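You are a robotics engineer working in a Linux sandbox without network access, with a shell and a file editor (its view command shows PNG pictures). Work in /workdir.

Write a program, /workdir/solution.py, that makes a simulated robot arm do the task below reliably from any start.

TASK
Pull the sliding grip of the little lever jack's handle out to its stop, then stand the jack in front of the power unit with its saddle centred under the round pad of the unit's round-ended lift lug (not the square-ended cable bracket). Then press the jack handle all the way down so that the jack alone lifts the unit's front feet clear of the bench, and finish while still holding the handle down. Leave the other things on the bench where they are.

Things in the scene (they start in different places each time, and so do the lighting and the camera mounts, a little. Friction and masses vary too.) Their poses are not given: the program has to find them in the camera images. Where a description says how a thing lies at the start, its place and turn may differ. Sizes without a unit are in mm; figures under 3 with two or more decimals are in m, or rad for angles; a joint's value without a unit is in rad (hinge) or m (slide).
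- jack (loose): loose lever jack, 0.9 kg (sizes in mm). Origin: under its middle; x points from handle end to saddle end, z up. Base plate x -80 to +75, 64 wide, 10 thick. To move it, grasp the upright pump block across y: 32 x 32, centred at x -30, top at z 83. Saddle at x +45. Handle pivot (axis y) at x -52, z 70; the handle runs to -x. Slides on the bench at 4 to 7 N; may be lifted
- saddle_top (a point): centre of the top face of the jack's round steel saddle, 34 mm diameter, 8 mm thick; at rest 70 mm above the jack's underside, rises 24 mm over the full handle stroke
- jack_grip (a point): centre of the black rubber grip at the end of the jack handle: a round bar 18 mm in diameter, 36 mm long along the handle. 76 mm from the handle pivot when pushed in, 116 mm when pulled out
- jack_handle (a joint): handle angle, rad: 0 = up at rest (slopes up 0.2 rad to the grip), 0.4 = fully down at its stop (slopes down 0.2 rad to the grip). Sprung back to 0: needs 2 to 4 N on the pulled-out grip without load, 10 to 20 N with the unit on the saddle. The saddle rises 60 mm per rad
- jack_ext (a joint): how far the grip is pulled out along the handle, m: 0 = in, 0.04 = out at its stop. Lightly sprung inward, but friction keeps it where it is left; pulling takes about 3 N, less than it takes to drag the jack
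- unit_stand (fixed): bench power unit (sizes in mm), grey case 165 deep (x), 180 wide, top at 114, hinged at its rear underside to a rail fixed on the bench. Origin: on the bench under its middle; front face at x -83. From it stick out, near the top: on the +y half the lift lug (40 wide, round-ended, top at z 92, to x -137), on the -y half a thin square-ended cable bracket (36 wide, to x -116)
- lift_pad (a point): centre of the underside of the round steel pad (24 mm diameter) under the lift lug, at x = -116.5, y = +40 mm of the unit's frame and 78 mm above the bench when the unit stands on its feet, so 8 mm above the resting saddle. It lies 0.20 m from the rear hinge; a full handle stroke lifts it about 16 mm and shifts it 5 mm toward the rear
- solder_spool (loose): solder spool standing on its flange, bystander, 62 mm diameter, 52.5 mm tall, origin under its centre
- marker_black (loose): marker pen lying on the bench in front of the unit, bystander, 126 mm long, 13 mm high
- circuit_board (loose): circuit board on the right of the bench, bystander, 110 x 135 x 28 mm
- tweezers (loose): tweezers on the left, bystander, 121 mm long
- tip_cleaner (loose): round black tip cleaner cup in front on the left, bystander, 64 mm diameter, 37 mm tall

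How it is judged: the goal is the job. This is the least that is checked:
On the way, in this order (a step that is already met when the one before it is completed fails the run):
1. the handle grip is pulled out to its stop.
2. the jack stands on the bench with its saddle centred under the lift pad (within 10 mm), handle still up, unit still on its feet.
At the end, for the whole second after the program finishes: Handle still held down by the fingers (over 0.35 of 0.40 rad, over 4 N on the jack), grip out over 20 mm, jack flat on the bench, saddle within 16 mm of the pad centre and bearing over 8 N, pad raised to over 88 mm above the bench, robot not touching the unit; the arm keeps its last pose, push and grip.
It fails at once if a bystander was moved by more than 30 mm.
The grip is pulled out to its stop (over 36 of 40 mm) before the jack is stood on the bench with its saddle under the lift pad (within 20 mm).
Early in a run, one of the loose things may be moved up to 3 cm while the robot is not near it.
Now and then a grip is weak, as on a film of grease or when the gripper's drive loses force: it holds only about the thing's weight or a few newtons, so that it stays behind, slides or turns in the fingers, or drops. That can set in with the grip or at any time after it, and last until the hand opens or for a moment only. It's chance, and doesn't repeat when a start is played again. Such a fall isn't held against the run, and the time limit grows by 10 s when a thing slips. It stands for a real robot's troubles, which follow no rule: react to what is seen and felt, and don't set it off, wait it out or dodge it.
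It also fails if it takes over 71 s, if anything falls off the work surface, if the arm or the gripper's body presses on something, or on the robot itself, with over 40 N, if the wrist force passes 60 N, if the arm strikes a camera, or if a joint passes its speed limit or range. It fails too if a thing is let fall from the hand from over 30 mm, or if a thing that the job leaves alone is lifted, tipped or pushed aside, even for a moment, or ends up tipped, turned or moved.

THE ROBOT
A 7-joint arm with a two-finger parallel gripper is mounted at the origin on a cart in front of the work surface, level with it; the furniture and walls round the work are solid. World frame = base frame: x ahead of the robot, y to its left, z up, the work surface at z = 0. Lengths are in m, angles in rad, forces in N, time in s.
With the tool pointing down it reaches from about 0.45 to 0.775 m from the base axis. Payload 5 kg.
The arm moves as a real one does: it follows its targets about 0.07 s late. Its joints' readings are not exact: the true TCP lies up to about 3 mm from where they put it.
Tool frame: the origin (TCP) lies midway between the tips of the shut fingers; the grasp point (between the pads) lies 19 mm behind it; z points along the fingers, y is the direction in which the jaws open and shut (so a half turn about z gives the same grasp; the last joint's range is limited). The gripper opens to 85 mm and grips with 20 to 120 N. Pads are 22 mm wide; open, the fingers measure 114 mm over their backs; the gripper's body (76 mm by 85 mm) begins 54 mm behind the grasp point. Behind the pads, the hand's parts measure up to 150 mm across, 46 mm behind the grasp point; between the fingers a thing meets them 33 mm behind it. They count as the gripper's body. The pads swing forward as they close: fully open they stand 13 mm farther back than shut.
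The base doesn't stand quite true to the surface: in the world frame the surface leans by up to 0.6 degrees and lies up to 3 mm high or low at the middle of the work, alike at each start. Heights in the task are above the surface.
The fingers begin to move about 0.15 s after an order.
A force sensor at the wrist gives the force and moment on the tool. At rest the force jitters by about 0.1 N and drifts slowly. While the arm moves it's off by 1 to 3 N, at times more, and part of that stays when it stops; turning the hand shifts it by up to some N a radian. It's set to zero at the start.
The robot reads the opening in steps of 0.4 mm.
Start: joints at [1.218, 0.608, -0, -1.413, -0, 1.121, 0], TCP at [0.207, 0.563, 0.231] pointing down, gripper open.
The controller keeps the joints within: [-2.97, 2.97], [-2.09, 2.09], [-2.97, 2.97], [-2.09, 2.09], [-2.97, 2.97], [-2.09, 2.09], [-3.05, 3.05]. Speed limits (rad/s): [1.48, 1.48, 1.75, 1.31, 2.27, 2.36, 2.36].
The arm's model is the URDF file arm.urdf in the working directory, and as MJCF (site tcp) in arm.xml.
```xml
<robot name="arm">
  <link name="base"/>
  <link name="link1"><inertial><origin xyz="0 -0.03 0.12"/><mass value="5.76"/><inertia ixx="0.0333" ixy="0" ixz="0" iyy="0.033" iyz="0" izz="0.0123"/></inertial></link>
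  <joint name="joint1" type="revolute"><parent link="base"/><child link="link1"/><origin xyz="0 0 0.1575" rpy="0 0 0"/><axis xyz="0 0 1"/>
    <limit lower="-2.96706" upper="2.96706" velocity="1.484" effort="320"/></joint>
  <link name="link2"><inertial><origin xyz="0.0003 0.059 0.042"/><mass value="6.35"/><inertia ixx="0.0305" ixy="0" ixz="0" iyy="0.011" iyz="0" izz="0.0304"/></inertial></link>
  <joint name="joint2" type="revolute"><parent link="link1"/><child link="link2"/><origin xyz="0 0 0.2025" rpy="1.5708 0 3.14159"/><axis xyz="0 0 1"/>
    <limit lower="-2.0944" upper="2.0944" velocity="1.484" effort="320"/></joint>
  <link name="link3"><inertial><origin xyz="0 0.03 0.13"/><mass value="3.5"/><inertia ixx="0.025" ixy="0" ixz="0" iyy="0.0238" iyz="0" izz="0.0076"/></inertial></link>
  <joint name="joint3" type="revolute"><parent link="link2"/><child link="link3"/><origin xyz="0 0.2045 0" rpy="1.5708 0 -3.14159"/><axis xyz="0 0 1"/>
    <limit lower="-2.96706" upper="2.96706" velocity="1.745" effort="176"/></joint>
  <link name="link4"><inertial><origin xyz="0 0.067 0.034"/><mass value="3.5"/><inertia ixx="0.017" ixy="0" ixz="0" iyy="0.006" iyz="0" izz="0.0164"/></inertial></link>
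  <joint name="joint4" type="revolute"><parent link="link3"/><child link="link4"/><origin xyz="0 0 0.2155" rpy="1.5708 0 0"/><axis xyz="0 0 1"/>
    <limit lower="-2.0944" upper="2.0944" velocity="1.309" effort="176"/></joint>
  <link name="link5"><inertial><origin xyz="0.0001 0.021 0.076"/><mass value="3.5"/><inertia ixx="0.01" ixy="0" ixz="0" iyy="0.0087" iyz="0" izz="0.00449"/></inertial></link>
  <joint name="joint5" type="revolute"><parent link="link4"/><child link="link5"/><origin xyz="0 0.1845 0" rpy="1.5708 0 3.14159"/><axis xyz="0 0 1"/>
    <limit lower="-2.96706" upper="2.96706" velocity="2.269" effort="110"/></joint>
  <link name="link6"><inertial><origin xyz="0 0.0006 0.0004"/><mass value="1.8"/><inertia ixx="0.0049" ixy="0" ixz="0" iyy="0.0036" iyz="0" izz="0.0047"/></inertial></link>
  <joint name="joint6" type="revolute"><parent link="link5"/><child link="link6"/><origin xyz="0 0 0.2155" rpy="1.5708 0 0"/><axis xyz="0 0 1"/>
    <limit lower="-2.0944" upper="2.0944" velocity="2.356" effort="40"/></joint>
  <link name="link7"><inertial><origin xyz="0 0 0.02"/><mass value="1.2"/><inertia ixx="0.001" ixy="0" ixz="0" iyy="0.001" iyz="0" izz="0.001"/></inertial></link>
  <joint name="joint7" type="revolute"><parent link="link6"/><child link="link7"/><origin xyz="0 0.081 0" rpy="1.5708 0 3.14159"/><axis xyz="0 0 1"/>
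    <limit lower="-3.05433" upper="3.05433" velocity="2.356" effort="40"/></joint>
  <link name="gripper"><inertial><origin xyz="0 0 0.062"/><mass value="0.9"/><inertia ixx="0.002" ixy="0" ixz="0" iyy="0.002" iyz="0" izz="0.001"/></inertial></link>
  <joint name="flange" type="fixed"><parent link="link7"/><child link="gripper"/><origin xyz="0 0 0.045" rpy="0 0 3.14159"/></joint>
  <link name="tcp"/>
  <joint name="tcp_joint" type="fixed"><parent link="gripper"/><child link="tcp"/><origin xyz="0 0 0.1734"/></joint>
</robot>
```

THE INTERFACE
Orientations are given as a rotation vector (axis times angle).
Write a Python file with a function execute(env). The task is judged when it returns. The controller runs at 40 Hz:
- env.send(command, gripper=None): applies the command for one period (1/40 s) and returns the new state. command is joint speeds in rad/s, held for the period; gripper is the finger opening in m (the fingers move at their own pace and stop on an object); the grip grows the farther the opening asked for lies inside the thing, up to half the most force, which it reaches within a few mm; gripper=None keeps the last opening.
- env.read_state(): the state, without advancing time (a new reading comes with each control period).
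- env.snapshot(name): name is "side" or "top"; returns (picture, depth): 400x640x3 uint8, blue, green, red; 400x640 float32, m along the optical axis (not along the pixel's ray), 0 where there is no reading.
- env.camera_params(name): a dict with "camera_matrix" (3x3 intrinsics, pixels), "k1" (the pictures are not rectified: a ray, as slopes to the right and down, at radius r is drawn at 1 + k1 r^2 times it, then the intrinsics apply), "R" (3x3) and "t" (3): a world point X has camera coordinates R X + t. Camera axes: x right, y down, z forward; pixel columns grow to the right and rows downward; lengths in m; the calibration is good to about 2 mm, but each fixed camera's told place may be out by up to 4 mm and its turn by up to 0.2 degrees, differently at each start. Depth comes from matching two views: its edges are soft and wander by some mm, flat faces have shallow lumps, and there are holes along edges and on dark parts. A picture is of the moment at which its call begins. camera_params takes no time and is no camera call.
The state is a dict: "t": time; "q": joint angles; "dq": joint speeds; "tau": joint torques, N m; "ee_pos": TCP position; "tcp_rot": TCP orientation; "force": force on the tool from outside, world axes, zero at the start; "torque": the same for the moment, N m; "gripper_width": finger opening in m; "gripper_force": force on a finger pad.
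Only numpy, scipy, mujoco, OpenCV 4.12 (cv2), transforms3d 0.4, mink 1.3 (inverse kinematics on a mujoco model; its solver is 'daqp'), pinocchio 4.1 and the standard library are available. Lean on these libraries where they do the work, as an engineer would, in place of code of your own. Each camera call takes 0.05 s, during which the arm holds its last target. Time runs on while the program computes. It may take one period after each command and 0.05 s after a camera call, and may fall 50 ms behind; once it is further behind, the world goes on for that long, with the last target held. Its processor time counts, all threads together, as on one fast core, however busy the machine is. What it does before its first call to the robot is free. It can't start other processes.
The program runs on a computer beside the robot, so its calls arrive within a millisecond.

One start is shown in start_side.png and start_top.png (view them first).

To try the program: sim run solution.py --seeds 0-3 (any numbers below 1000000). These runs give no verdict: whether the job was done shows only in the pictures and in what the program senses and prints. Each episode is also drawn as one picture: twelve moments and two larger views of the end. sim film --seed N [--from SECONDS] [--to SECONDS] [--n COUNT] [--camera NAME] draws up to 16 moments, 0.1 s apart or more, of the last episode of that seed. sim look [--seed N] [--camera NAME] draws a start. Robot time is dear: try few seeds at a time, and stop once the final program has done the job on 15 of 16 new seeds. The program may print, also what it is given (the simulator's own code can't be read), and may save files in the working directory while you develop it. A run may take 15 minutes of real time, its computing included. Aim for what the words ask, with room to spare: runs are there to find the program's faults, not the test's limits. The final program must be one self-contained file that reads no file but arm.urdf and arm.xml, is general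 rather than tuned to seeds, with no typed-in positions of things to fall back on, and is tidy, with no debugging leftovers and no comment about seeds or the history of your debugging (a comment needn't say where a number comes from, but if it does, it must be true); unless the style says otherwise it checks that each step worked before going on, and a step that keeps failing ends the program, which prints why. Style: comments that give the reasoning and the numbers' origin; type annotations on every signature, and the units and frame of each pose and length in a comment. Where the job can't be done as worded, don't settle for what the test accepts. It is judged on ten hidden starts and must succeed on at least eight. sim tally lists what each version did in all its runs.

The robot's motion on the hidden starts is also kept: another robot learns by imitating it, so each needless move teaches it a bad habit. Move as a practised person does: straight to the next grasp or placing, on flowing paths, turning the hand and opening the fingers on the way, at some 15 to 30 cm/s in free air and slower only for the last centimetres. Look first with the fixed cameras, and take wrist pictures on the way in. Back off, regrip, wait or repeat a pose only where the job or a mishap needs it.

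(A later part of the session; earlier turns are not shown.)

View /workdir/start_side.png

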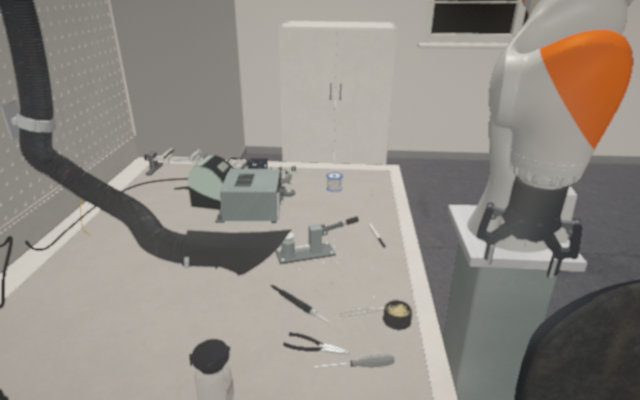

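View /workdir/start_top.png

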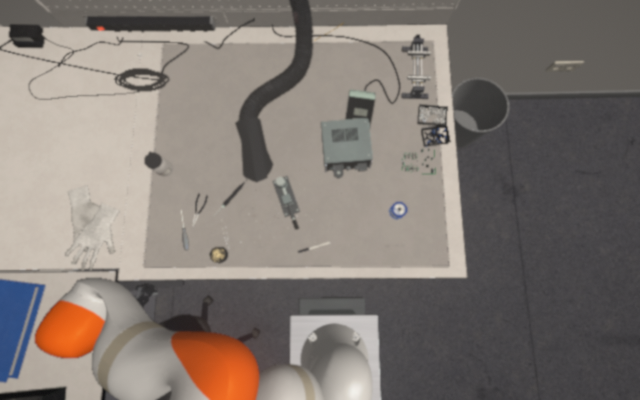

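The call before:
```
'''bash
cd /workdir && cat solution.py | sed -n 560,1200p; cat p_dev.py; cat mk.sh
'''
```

```text
        # Stay high until the last flat thing is passed, then glide down to fit under the pad.
        places = paths[best, ::3]
        passed = max(1, int(np.ceil(np.flatnonzero(flat_gap[best] < 0.030).max(initial=0) / 3)))
        glide = places[min(passed + 1, len(places) - 1):]
        height = np.interp(flat_gap[best].min(), (0.005, 0.025), (CROSS_HEIGHT, CARRY_HEIGHT))
        heights = np.linspace(height, SKIM_HEIGHT, len(glide) + 1)[1:]
        return np.vstack([np.c_[places[:passed + 1], np.full(passed + 1, height)],
                          np.c_[glide, heights], [*goal, SKIM_HEIGHT]])


# ------------------------------------------------------------------------------------ motion

PERIOD = 0.025  # s
SPEED_LIMITS = np.array([1.48, 1.48, 1.75, 1.31, 2.27, 2.36, 2.36])  # rad/s
ACCELERATION = 0.9  # m/s^2; a third of a second to full speed
POSE_SCALE = np.array([1, 1, 1, 0.2, 0.2])  # one rad of hand turn counts as 0.2 m of path
PAD_SETBACK = 0.019  # m from the TCP back to the grasp point


def tool_rotation(pose: Array) -> Rotation:
    """The tool frame's orientation in the world frame."""
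    return Rotation.from_euler("ZYX", [pose[3], pose[4], np.pi])


def advanced(pose: Array, distance: float) -> Array:
    """A pose moved `distance` m along the fingers."""
    return pose + distance * np.append(tool_rotation(pose).apply([0, 0, 1]), [0, 0])


def raised(pose: Array, height: float) -> Array:
    """A pose moved `height` m up."""
    return pose + np.array([0, 0, height, 0, 0])


def least_lean(poses: Array) -> float:
    """The lean (rad) that all poses (n, 5) need to keep the elbow off its limit near the base.

    From the arm's model: the shoulder is 0.36 m up, the wrist centre 0.30 m behind the TCP, and
    the folded elbow leaves 0.412 m between them. 0.43 m keeps 0.05 rad of elbow in hand.
    """
    for lean in np.arange(0.0, 0.6, 0.025):
        wrist = poses[:, :3] + 0.30 * np.c_[np.sin(lean) * np.cos(poses[:, 3]),
                                            np.sin(lean) * np.sin(poses[:, 3]),
                                            np.full(len(poses), np.cos(lean))]
        if np.linalg.norm(wrist - [0, 0, 0.36], axis=1).min() > 0.43:
            return float(lean)
    raise StepFailed("the jack is too near the robot's base to be reached")


def swing(start: Array, end: Array) -> list[Array]:
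    """Waypoint poses from `start` to `end`: straight, but kept within reach round the base."""
    poses = np.linspace(start, end, 4)[1:]
    radius = np.linalg.norm(poses[:-1, :2], axis=1, keepdims=True)
    poses[:-1, :2] *= np.maximum(1, 0.46 / radius)
    return list(poses)


def trajectory(points: Array, start_speed: float, speed: float, creep: tuple[float, float],
               sink: float) -> Array:
    """Poses (n, 5), one per period, along the polyline through `points` with its corners rounded.

    The speed (m/s) ramps from `start_speed` to `speed`, drops in bends and ends at rest. The last
    `creep` = (m, m/s) is done slowly, and the TCP never descends faster than `sink` (m/s).
    """
    degree = min(2, len(points) - 1)
    knots = np.r_[[0] * degree, np.linspace(0, 1, len(points) - degree + 1), [1] * degree]
    dense = BSpline(knots, points, degree)(np.linspace(0, 1, 400))
    along = np.r_[0, np.linalg.norm(np.diff(dense, axis=0) * POSE_SCALE, axis=1).cumsum()]
    if along[-1] < 1e-4:
        return points[-1:]
    stations, step = np.linspace(0, along[-1], max(20, round(along[-1] / 0.001)), retstep=True)
    path = np.column_stack([np.interp(stations, along, column) for column in dense.T])
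    heading = np.gradient(path[:, :3], step, axis=0)
    bend = np.linalg.norm(np.gradient(heading, step, axis=0), axis=1)
    top = np.where(stations > along[-1] - creep[0], creep[1], speed)
    top = np.minimum(top, sink / np.maximum(-heading[:, 2], 1e-6))
    square = np.minimum(top ** 2, 1.5 * ACCELERATION / (bend + 1e-6))
    square[0], square[-1] = start_speed ** 2, 0.0
    ramp = 2 * ACCELERATION * stations  # the squared speed may change by this much along the path
    square = np.minimum(np.minimum.accumulate(square - ramp) + ramp,
                        np.minimum.accumulate((square + ramp)[::-1])[::-1] - ramp)
    speeds = np.sqrt(np.maximum(square, 0))
    times = np.r_[0, (2 * step / (speeds[1:] + speeds[:-1])).cumsum()]
    ticks = np.arange(1, np.ceil(times[-1] / PERIOD) + 1) * PERIOD
    return np.column_stack([np.interp(ticks, times, column) for column in path.T])


class Arm:
    """Drives the TCP through poses with differential inverse kinematics."""

    def __init__(self, env: Any) -> None:
        self.env = env
        self.state = env.read_state()
        model = mujoco.MjModel.from_xml_path("arm.xml")
        self.joints = mink.Configuration(model, np.array(self.state["q"]))  # the target sent
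        self.tool = mink.FrameTask("tcp", "site", position_cost=1.0, orientation_cost=0.3)
        elbow_up = mink.PostureTask(model, cost=[0, 0, 0.03, 0, 0, 0, 0], gain=0.1)
        elbow_up.set_target(np.zeros(7))
        self.tasks = [self.tool, elbow_up]
        self.limits = [mink.ConfigurationLimit(model, min_distance_from_limits=0.02),
                       mink.VelocityLimit(model, {f"joint{i + 1}": 0.8 * limit
                                                  for i, limit in enumerate(SPEED_LIMITS)})]
        tcp = self.joints.get_transform_frame_to_world("tcp", "site")
        yaw, lean, _ = Rotation.from_matrix(tcp.rotation().as_matrix()).as_euler("ZYX")
        self.pose = np.r_[tcp.translation(), yaw, lean]  # the last pose ordered
        self.stride = np.zeros(5)  # its change over the last period
        self.opening = float(self.state["gripper_width"])  # m, the opening ordered
        self.history = deque([self.state], maxlen=8)

    @property
    def force(self) -> Array:
        """Force on the tool (N, world axes), averaged over three periods."""
        return np.mean([state["force"] for state in list(self.history)[-3:]], 0)

    @property
    def twist(self) -> Array:
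        """Moments (N m) about the jaws' axis and the vertical, averaged over the last 0.15 s.

        What accelerating the hand with the jack in it explains (0.35 N m per m/s^2, from logged
        carries) is taken off, which leaves both steady to about 0.03 N m.
        """
        times, positions, moments = (np.array([state[key] for state in self.history])
                                     for key in ("t", "ee_pos", "torque"))
        ahead = np.array([np.cos(self.pose[3]), np.sin(self.pose[3]), 0.0])
        speeds = np.diff(positions @ ahead) / np.diff(times)
        acceleration = (speeds[-1] - speeds[0]) / (times[-1] - times[1])
        moment = moments[1:-1].mean(0)
        return np.array([moment @ [-ahead[1], ahead[0], 0.0] - 0.35 * acceleration, moment[2]])

    def step(self, pose: Array) -> None:
        """Order a pose for one period."""
        rotation = mink.SO3.from_matrix(tool_rotation(pose).as_matrix())
        self.tool.set_target(mink.SE3.from_rotation_and_translation(rotation, pose[:3]))
        speeds = mink.solve_ik(self.joints, self.tasks, PERIOD, "daqp", 1e-6, limits=self.limits)
        self.joints.integrate_inplace(speeds, PERIOD)
        self.state = self.env.send(speeds, gripper=self.opening)
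        self.history.append(self.state)
        self.pose, self.stride = pose, pose - self.pose
        if np.linalg.norm(self.state["ee_pos"] - pose[:3]) > 0.06:  # the lag explains 25 mm
            raise StepFailed("the arm cannot follow its path")

    def move(self, points: list[Array], speed: float, creep: tuple[float, float] = (0.0, 0.0),
             sink: float = np.inf, stop: Callable[[], bool] | None = None) -> bool:
        """Move past `points` to the last one (see `trajectory`); False if `stop` cut it short.

        A move that is cut short leaves the arm under way: the next move carries on from that
        velocity, and `halt` ends it.
        """
        lead = [self.pose + 2 * self.stride] if self.stride.any() else []
        start_speed = float(np.linalg.norm(self.stride * POSE_SCALE)) / PERIOD
        polyline = np.array([self.pose, *lead, *points])
        for pose in trajectory(polyline, start_speed, speed, creep, sink):
            self.step(pose)
            if stop is not None and stop():
                return False
        self.stride = np.zeros(5)
        return True

    def halt(self) -> None:
        """Come to rest. The height order goes back at once to where the lagging arm really is,
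        because the bench pushes back with some 35 N for each further mm."""
        stride = self.stride * [1, 1, 0, 1, 1]
        periods = int(np.linalg.norm(stride * POSE_SCALE) / (2 * ACCELERATION * PERIOD ** 2))
        self.step(raised(self.pose, self.state["ee_pos"][2] - self.pose[2]))
        for left in range(periods - 1, 0, -1):
            self.step(self.pose + stride * left / periods)
        self.stride = np.zeros(5)

    def hold(self, done: Callable[[], bool], timeout: float) -> bool:
        """Stay still until `done`; False if `timeout` s pass first."""
        for _ in range(round(timeout / PERIOD)):
            self.step(self.pose)
            if done():
                return True
        return False

    def grasp(self, width: float) -> bool:
        """Shut the fingers; True if they come to rest on something about `width` m thick."""
        self.opening = 0.0

        def settled() -> bool:
            widths = [state["gripper_width"] for state in list(self.history)[-3:]]
            return widths[-1] < width + 0.008 and np.ptp(widths) < 0.0005

        return self.hold(settled, 1.5) and abs(self.state["gripper_width"] - width) < 0.005

    def release(self, width: float, opening: float) -> None:
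        """Open the fingers to `opening` m; returns once they clear a thing `width` m thick."""
        self.opening = opening
        if not self.hold(lambda: self.state["gripper_width"] > width + 0.005, 3.0):
            raise StepFailed("the fingers do not open")


# --------------------------------------------------------------------------------------- job

FREE_SPEED = 0.30  # m/s
NEAR_SPEED = 0.22  # m/s, round the jack and with it in hand
PRESS_SPEED = 0.05  # m/s
LAST_STRETCH = (0.015, 0.08)  # m and m/s for the end of a reach
GRIP_OPENING = 0.050  # m; 16 mm to spare on each side of the grip
BLOCK_OPENING = 0.064  # m; 16 mm to spare on each side of the block
BLOCK_GRASP = np.array([BLOCK_X, 0.0, 0.064])  # m, jack frame; the palm is 14 mm above the block
CLEAR_HEIGHT = 0.15  # m, world z; fingertips this high pass over the jack and the unit
FAR = 0.25  # m; a hand farther than this from its goal is not at the jack
LOADED_TRAVEL = 0.031  # m; the saddle rises 8 of its 24 mm idly, so 2/3 of the grip's 46 mm stroke
MOST_PUSH = 48.0  # N; well short of the wrist's 60 N even with the sensor's error
ATTEMPTS = 6  # for each step; a repeat takes about 3 s of the 71 s allowed


class Job:
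    """The three steps. Each returns None if it worked, or else what went wrong."""

    def __init__(self, env: Any) -> None:
        self.arm = Arm(env)
        self.lookout = self.arm.pose  # from here both cameras see the bench past the arm
        self.scene = Scene(env)
        self.skew = np.zeros(2)  # m, world xy: where the arm finds a thing, less where it is seen
        self.pulled = False

    def run(self) -> None:
        """Do whichever step the state of things calls for, until the unit is up."""
        failures: Counter[str] = Counter()
        while True:
            if not self.pulled:
                name, step = "pulling the grip out", self.pull_grip
            elif not self.scene.is_placed():
                name, step = "standing the jack under the pad", self.place_jack
            else:
                name, step = "pressing the handle", self.press_handle
            trouble = step()
            if trouble is not None:
                print(f"{self.arm.state['t']:.1f} s, {name}: {trouble}")
                failures[name] += 1
                if failures[name] == ATTEMPTS:
                    raise StepFailed(f"{name} failed {ATTEMPTS} times; the last time, {trouble}")
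            elif step == self.press_handle:
                return

    # Poses

    def pose_at(self, place: Array, point: Array, lean: float = 0.0, depth: float = 0.0) -> Array:
        """The pose, jaws across a jack at `place`, with the fingertips `depth` m past a point
        (m, jack frame) and the hand leaning by `lean` rad."""
        position = self.scene.bench.points(place, point[None])[0] + np.append(self.skew, 0)
        return advanced(np.r_[position, wrap(place[2]), lean], depth)

    def handle_lean(self) -> float:
        """The lean (rad) for work on the grip: square to the resting handle, or more if the arm
        needs that to reach the grip when it is pulled out and pressed down."""
        tip = on_handle(GRIP_IN + GRIP_TRAVEL + GRIP_LENGTH / 2, -REST_SLOPE)
        return max(REST_SLOPE, least_lean(self.pose_at(self.scene.jack, tip)[None]))

    def grip_pose(self) -> Array:
        """The pose that takes the grip near the middle of the pads."""
        return self.pose_at(self.scene.jack, on_handle(GRIP_IN + self.scene.extension),
                            self.handle_lean(), PAD_SETBACK - 0.003)

    def block_pose(self) -> Array:
        """The pose that takes the pump block, leaning as much as the whole carry will need."""
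        lean = least_lean(np.array([self.pose_at(place, BLOCK_GRASP, 0.0, PAD_SETBACK)
                                    for place in self.scene.route()[:, :3]]))
        return self.pose_at(self.scene.jack, BLOCK_GRASP, lean, PAD_SETBACK)

    def press_pose(self, slope: float) -> Array:
        """The pose with the shut fingertips on the pulled-out grip, the handle at `slope` rad.

        The tips' inner edge, half a pad (11 mm) from the TCP, bears on the grip's middle.
        """
        lean = self.handle_lean()
        top = (on_handle(GRIP_IN + GRIP_TRAVEL, slope)
               + GRIP_RADIUS * np.array([np.sin(slope), 0, np.cos(slope)]))
        edge_to_tcp = 0.011 * np.array([-np.cos(lean), 0, np.sin(lean)])
        return self.pose_at(self.scene.jack, top + edge_to_tcp, lean)

    def held_place(self) -> Array:
        """The place of a jack held by its block, as the arm's own readings have it."""
        return shifted(advanced(self.arm.pose, -PAD_SETBACK)[[0, 1, 3]], -BLOCK_X)

    def offset_to(self, pose: Array) -> tuple[float, float]:
        """How far (m) a pose lies ahead of and to the left of the hand, along its own axes."""
        dx, dy = pose[:2] - self.arm.pose[:2]
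        cos, sin = np.cos(pose[3]), np.sin(pose[3])
        return float(dx * cos + dy * sin), float(dy * cos - dx * sin)

    def is_at(self, pose: Array) -> bool:
        """Whether closing the fingers here is as good as at `pose`; they centre the jack."""
        ahead, left = self.offset_to(pose)
        height, yaw, lean = np.abs(pose - self.arm.pose)[2:]
< truncated lines 289-303 >
...           self.scene.survey()
        return view

    def approach(self, target: Callable[[], Array], opening: float) -> None:
        """Move the fingers, opening to `opening` m, to a pose on the jack.

        They always come down over the sprung handle and run along it, so that a misjudged place
        pushes the jack aside at worst, and never drives a finger down onto the block.
        """
        arm = self.arm
        arm.opening = opening
        goal = target()
        if np.linalg.norm(goal[:3] - arm.pose[:3]) > FAR:
            # The jack may be moved while the arm is on its way, so look again without stopping.
            grip = self.grip_pose()
            arm.move([*swing(arm.pose, advanced(grip, -0.10)), grip], FREE_SPEED,
                     stop=lambda: np.linalg.norm(grip[:3] - arm.pose[:3]) < 0.13)
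            if self.look() is None:
                return
            goal = target()
        via = []
        if arm.pose[2] > 0.10 or abs(self.offset_to(goal)[1]) > GRIP_OPENING / 2:  # not astride it
            grip = self.grip_pose()
            via = [advanced(grip, -0.09), advanced(grip, -0.05), grip]
            if not arm.stride.any():
                arm.release(opening - 0.010, opening)
                via.insert(0, raised(arm.pose, CLEAR_HEIGHT - arm.pose[2]))
        rest = arm.force
        if not arm.move([*via, goal], FREE_SPEED if via else NEAR_SPEED, LAST_STRETCH,
                        stop=lambda: np.linalg.norm(arm.force - rest) > 12):
            arm.halt()
            arm.move([raised(arm.pose, CLEAR_HEIGHT - arm.pose[2])], NEAR_SPEED)

    def reach(self, target: Callable[[], Array], opening: float) -> View | None:
        """Approach until a picture, which is returned, shows the fingers in place; else None."""
        for _ in range(3):
            self.approach(target, opening)
            view = self.look()
            if view is not None and self.is_at(target()):
                return view
        return None

    def let_go(self, width: float, opening: float, yaw_known: bool) -> None:
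        """Open the fingers to `opening` m from a part `width` m thick, and see where the jack is.

        The fingers had it centred, so a small sideways offset in the picture is skew.
        """
        self.arm.release(width, opening)
        if self.look(yaw_known) is not None:
            left = self.offset_to(self.pose_at(self.scene.jack, PIVOT))[1]
            if abs(left) < 0.012:
                yaw = self.scene.jack[2]
                self.skew = self.skew - left * np.array([-np.sin(yaw), np.cos(yaw)])

    # Step 1

    def pull_grip(self) -> str | None:
        """Slide the grip out to its stop, go on to the block, and check the grip from there."""
        arm, scene = self.arm, self.scene
        if self.reach(self.grip_pose, GRIP_OPENING) is None:
            return "the fingers did not get round the grip"
        if not arm.grasp(2 * GRIP_RADIUS):
            arm.release(2 * GRIP_RADIUS, GRIP_OPENING)
            self.look()
            return "the fingers did not close on the grip"
        # The stop is hard to feel (3 N against 4 to 7 N, amid 1 to 3 N of sensor error), so pull
        # 4 mm too far: the jack just slides along. The same pull draws it out of a tight spot.
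        before, slide = scene.extension, max(0.004, scene.draw_back())
        along, _, up = on_handle(GRIP_TRAVEL - before) - PIVOT
        ahead = np.array([np.cos(arm.pose[3]), np.sin(arm.pose[3]), 0, 0, 0])
        at_stop = raised(arm.pose + along * ahead, up)
        arm.move([at_stop, at_stop - slide * ahead], 0.10)
        scene.jack, scene.extension = shifted(scene.jack, -slide), GRIP_TRAVEL
        self.let_go(2 * GRIP_RADIUS, BLOCK_OPENING, yaw_known=False)
        if scene.draw_back() > 0.015:
            return "the jack still stands too close to its neighbours for the hand"
        view = self.reach(self.block_pose, BLOCK_OPENING)
        if view is None:
            return "the fingers did not get past the handle"
        # The picture tells this to about 2 mm. A reading a little short of the stop both before
        # and after a pull is that view's bias.
        scene.extension = grip_extension(view, scene.bench, scene.jack)
        self.pulled = scene.extension > 0.037 or min(before, scene.extension) > 0.034
        return None if self.pulled else f"the grip is only {scene.extension * 1000:.0f} mm out"

    # Step 2

    def place_jack(self) -> str | None:
        """Carry the jack by its block, stand it under the pad, let go and check where it is."""
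        arm, scene = self.arm, self.scene
        if not self.is_at(self.block_pose()) and self.reach(self.block_pose, BLOCK_OPENING) is None:
            return "the fingers did not get round the block"
        empty = arm.force
        if not arm.grasp(BLOCK_WIDTH):
            arm.release(BLOCK_WIDTH, BLOCK_OPENING)
            self.look()
            return "the fingers did not close on the block"
        # The fingers have centred and squared the jack. Seeing it now tells how the arm's
        # readings differ from the cameras', which would otherwise go straight into the placing.
        scene.jack = self.held_place() - np.append(self.skew, 0)
        view = scene.track(yaw_known=True)
        if view is not None:
            self.skew = (self.held_place() - scene.jack)[:2]
            scene.flat |= flat_things(view, scene.bench, scene.jack, jack_shape(scene.extension))

        trouble = self.carry(empty)
        self.set_down(empty)
        scene.jack = self.held_place() - np.append(self.skew, 0)
        self.let_go(BLOCK_WIDTH, BLOCK_OPENING if trouble else GRIP_OPENING, yaw_known=True)
        if trouble is None and not scene.is_placed():
            trouble = f"the saddle is {scene.saddle_error(scene.jack) * 1000:.0f} mm off centre"
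        return trouble

    def carry(self, empty: Array) -> str | None:
        """Follow the route to just above the goal, stopping if the jack slips or bumps.

        `empty` is the wrist force (N, world axes) with nothing in the hand.
        """
        arm = self.arm
        start, route = arm.pose, self.scene.route()
        poses = np.array([self.pose_at(place, BLOCK_GRASP, start[4], PAD_SETBACK)
                          for place in route[:, :3]])
        poses[:, 2] += route[:, 3] + start[2] - poses[0, 2]
        twists: list[Array] = []  # one for each period since the jack left the bench
        trouble = None

        def must_stop() -> bool:
            nonlocal trouble
            if twists or arm.state["ee_pos"][2] > start[2] + 0.002:
                twists.append(arm.twist)
            if len(twists) <= 3:  # the averaged force still holds readings from before lift-off
                return False
            load = arm.force - empty
            if load[2] > -3.0:  # the jack weighs 9 N
                trouble = "the jack's weight left the fingers"
                return True
            if np.hypot(*load[:2]) > 12:
                trouble = "the jack bumped into something"
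                return True
            # The jack is nose-heavy by about 0.15 N m: in a weak grip it tips, and its nose drags.
            # It still hangs in the fingers then, so first get it clear of anything underneath.
            if len(twists) > 8 and np.abs(twists[-1] - twists[8]).max() > 0.10:
                trouble = "the jack shifted in the fingers"
            return bool(trouble) and self.scene.bystander_gaps(self.held_place()).min() > 0.010

        # The descent is slow enough for a jack that hangs too low to meet the bench gently.
        if not arm.move(list(poses), NEAR_SPEED, (0.012, 0.04), sink=0.018, stop=must_stop):
            arm.halt()
        return trouble

    def set_down(self, empty: Array) -> None:
        """Lower the hand until the bench bears most of the jack; `empty` is as for `carry`."""
        arm = self.arm

        def landed() -> bool:
            return arm.state["force"][2] - empty[2] > -4.0

        if not landed():
            level = self.pose_at(self.held_place(), BLOCK_GRASP, arm.pose[4], PAD_SETBACK)[2]
            # The 8 mm cover the bench's lean and a grasp that was a little low on the block.
            arm.move([raised(arm.pose, level - 0.008 - arm.pose[2])], 0.009, stop=landed)
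            arm.halt()

    # Step 3

    def press_handle(self) -> str | None:
        """Push the grip down with the shut fingertips and hold it firmly on its stop."""
        arm, scene = self.arm, self.scene
        # Following the grip's arc keeps it from being dragged back in. The arm's and the bench's
        # heights are each unsure by 3 mm, so the path runs on past the stop and force ends it.
        touch, level, down = (self.press_pose(slope) for slope in (REST_SLOPE, 0.0, -REST_SLOPE))
        bottom = raised(down, -0.015)
        if np.linalg.norm(touch[:3] - arm.pose[:3]) > FAR:
            via = swing(arm.pose, raised(touch, 0.06))
        else:
            via = [raised(arm.pose, max(0.0, touch[2] + 0.015 - arm.pose[2])), raised(touch, 0.03)]

        def over_grip() -> bool:
            if arm.state["ee_pos"][2] > BLOCK_TOP:
                arm.opening = 0.0
            return np.linalg.norm(arm.pose[:3] - touch[:3]) < 0.007

        arm.move([*via, raised(touch, 0.012), touch], NEAR_SPEED, (0.008, PRESS_SPEED),
                 stop=over_grip)
        rest = float(np.mean([state["force"][2] for state in arm.history]))
        loaded: list[tuple[float, float]] = []  # world z (m) and push (N) once the unit is borne

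        def near_stop() -> bool:
            push = arm.state["force"][2] - rest
            if loaded or arm.force[2] - rest > 6.5:  # between 2 to 4 N idle and 10 to 20 N loaded
                loaded.append((arm.state["ee_pos"][2], push))
                return loaded[0][0] - arm.pose[2] > LOADED_TRAVEL - 0.007 or push > 30
            return arm.pose[2] < down[2] + 0.008

        arm.move([touch, level, down, bottom], PRESS_SPEED, stop=near_stop)
        trouble = (self.seat_handle(rest, loaded, bottom) if loaded
                   else "the unit's weight never came on the handle")
        if trouble is not None:
            arm.halt()
            arm.move([touch, raised(touch, 0.04)], 0.08)  # lets the unit down gently
            view = self.look()
            if view is not None:
                scene.extension = grip_extension(view, scene.bench, scene.jack)
            self.pulled = scene.extension > 0.030  # any less, and the fingertips miss the grip
        return trouble

    def seat_handle(self, rest: float, loaded: list[tuple[float, float]],
                    bottom: Array) -> str | None:
        """Creep on to the handle's stop and settle there.

        `rest` is the wrist's idle z force (N), `loaded` the heights (m, world z) and pushes (N)
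        since the saddle took the unit's weight, and `bottom` the lowest pose allowed.
        """
        arm = self.arm
        lifting = float(np.median([force for _, force in loaded[:12]]))  # over the first 15 mm

        def push() -> float:
            return float(arm.state["force"][2] - rest)

        def travel() -> float:
            return float(loaded[0][0] - arm.state["ee_pos"][2])

        if arm.move([bottom], 0.014, stop=lambda: push() > lifting + 4):
            return "the handle's stop was not felt"
        if travel() > LOADED_TRAVEL - 0.003:
            arm.halt()
            # 6 N on the stop holds it surely; some 20 N could tip the jack over its plate's edge.
            for _ in range(12):
                arm.step(raised(arm.pose, np.clip(2e-5 * (push() - lifting - 6), -2e-4, 2e-4)))
        else:
            # Too early for the stop: the rising unit rubs on something. The added load bears on
            # the saddle, so the jack cannot tip; go on slowly, as far as the wrist allows.
            arm.move([bottom], 0.008, stop=lambda: push() > MOST_PUSH
                     or travel() > LOADED_TRAVEL and push() > lifting + 5)
            arm.halt()
            if travel() < LOADED_TRAVEL - 0.002:
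                raise StepFailed(f"something blocks the unit: {MOST_PUSH:.0f} N leave the handle "
                                 f"{(LOADED_TRAVEL - travel()) * 1000:.0f} mm short of its stop")
        if travel() > LOADED_TRAVEL + 0.007 or push() < lifting + 2:
            return "the handle does not rest on its stop"
        error = self.scene.saddle_error(self.scene.jack)
        print(f"Done at {arm.state['t']:.1f} s: saddle {error * 1000:.1f} mm off centre; "
              f"{lifting:.0f} N lifted the unit over {travel() * 1000:.0f} mm of grip travel; "
              f"holding with {push():.0f} N.")
        return None


def execute(env: Any) -> None:
    """Do the job, or print why it cannot be done."""
    try:
        Job(env).run()
    except StepFailed as reason:
        print(f"Stopped: {reason}")

import pickle as _pk, time as _tm
np.set_printoptions(precision=4,suppress=True,linewidth=200)
class _Env:
    def __init__(s,e):
        s.e=e;s.log=[];s.pics=[];s.n="data/r_%d.pkl"%(_tm.time_ns()//1000%10**9);print(s.n);s.par={k:e.camera_params(k) for k in("top","side")}
    def send(s,c,gripper=None):
        st=s.e.send(c,gripper=gripper);s.log.append(dict(st,cmd=np.array(c),g=gripper))
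        if np.linalg.norm(st["force"])>40:
            print("BIG",st["t"],st["ee_pos"],st["force"])
            with open(s.n,"wb") as f: _pk.dump(dict(log=s.log,pics=s.pics,par=s.par),f)
        return st
    def snapshot(s,n):
        t=s.e.read_state()["t"];r=s.e.snapshot(n);s.pics.append((t,n,r));return r
    def __getattr__(s,k): return getattr(s.e,k)
_ex=execute
def execute(env):
    e=_Env(env)
    try: _ex(e)
    finally:
        with open(e.n,"wb") as f: _pk.dump(dict(log=e.log,pics=e.pics,par=e.par),f)
_fj=Scene.fit_jack
def _fit(s,v,reach):
    g=s.jack.copy();m=_fj(s,v,reach);VERB and reach[0]>.003 and print("  fit t=%.2f"%s.env.read_state()["t"],"guess",g,"delta mm",((s.jack-g)*1e3).round(1),"match %.2f ext %.1f"%(m,s.extension*1e3));return m
Scene.fit_jack=_fit
_ge=grip_extension
def grip_extension(*a):
    e=_ge(*a);e>.015 and print("  ext %.1f"%(e*1e3));return e
_run=Job.run
def _run2(s):
    _run(s)
    if TRUTH:
        a=s.arm;sc=s.scene;e0=shifted(sc.jack,SADDLE_X)-shifted(sc.unit,*PAD)
        a.move([raised(a.pose,.06)],.1);up=raised(a.pose,.06);a.move([up,*swing(up,s.lookout)[:2]],.35)
        v=sc.view("top");j,m=fit(v,sc.bench,jack_shape(.04),sc.jack,(.015,.015,.07))
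        print("  TRUTH saddle-pad",((shifted(j,SADDLE_X)-shifted(sc.unit,*PAD))*1e3).round(1),"believed",(e0*1e3).round(1),"m %.2f"%m,"ext %.1f"%(_ge(v,sc.bench,j)*1e3))
Job.run=_run2
TRUTH=True

VERB=False
_db=Scene.draw_back
def _db2(s):
    d=_db(s);print("  draw_back %.3f gap %.3f"%(d,gaps(s.high,s.jack,HAND).min()),"goal",(s.goal()-shifted(s.unit,PAD[0]-SADDLE_X,PAD[1])).round(4));return d
Scene.draw_back=_db2
cat solution.py p_dev.py > dev.py
```

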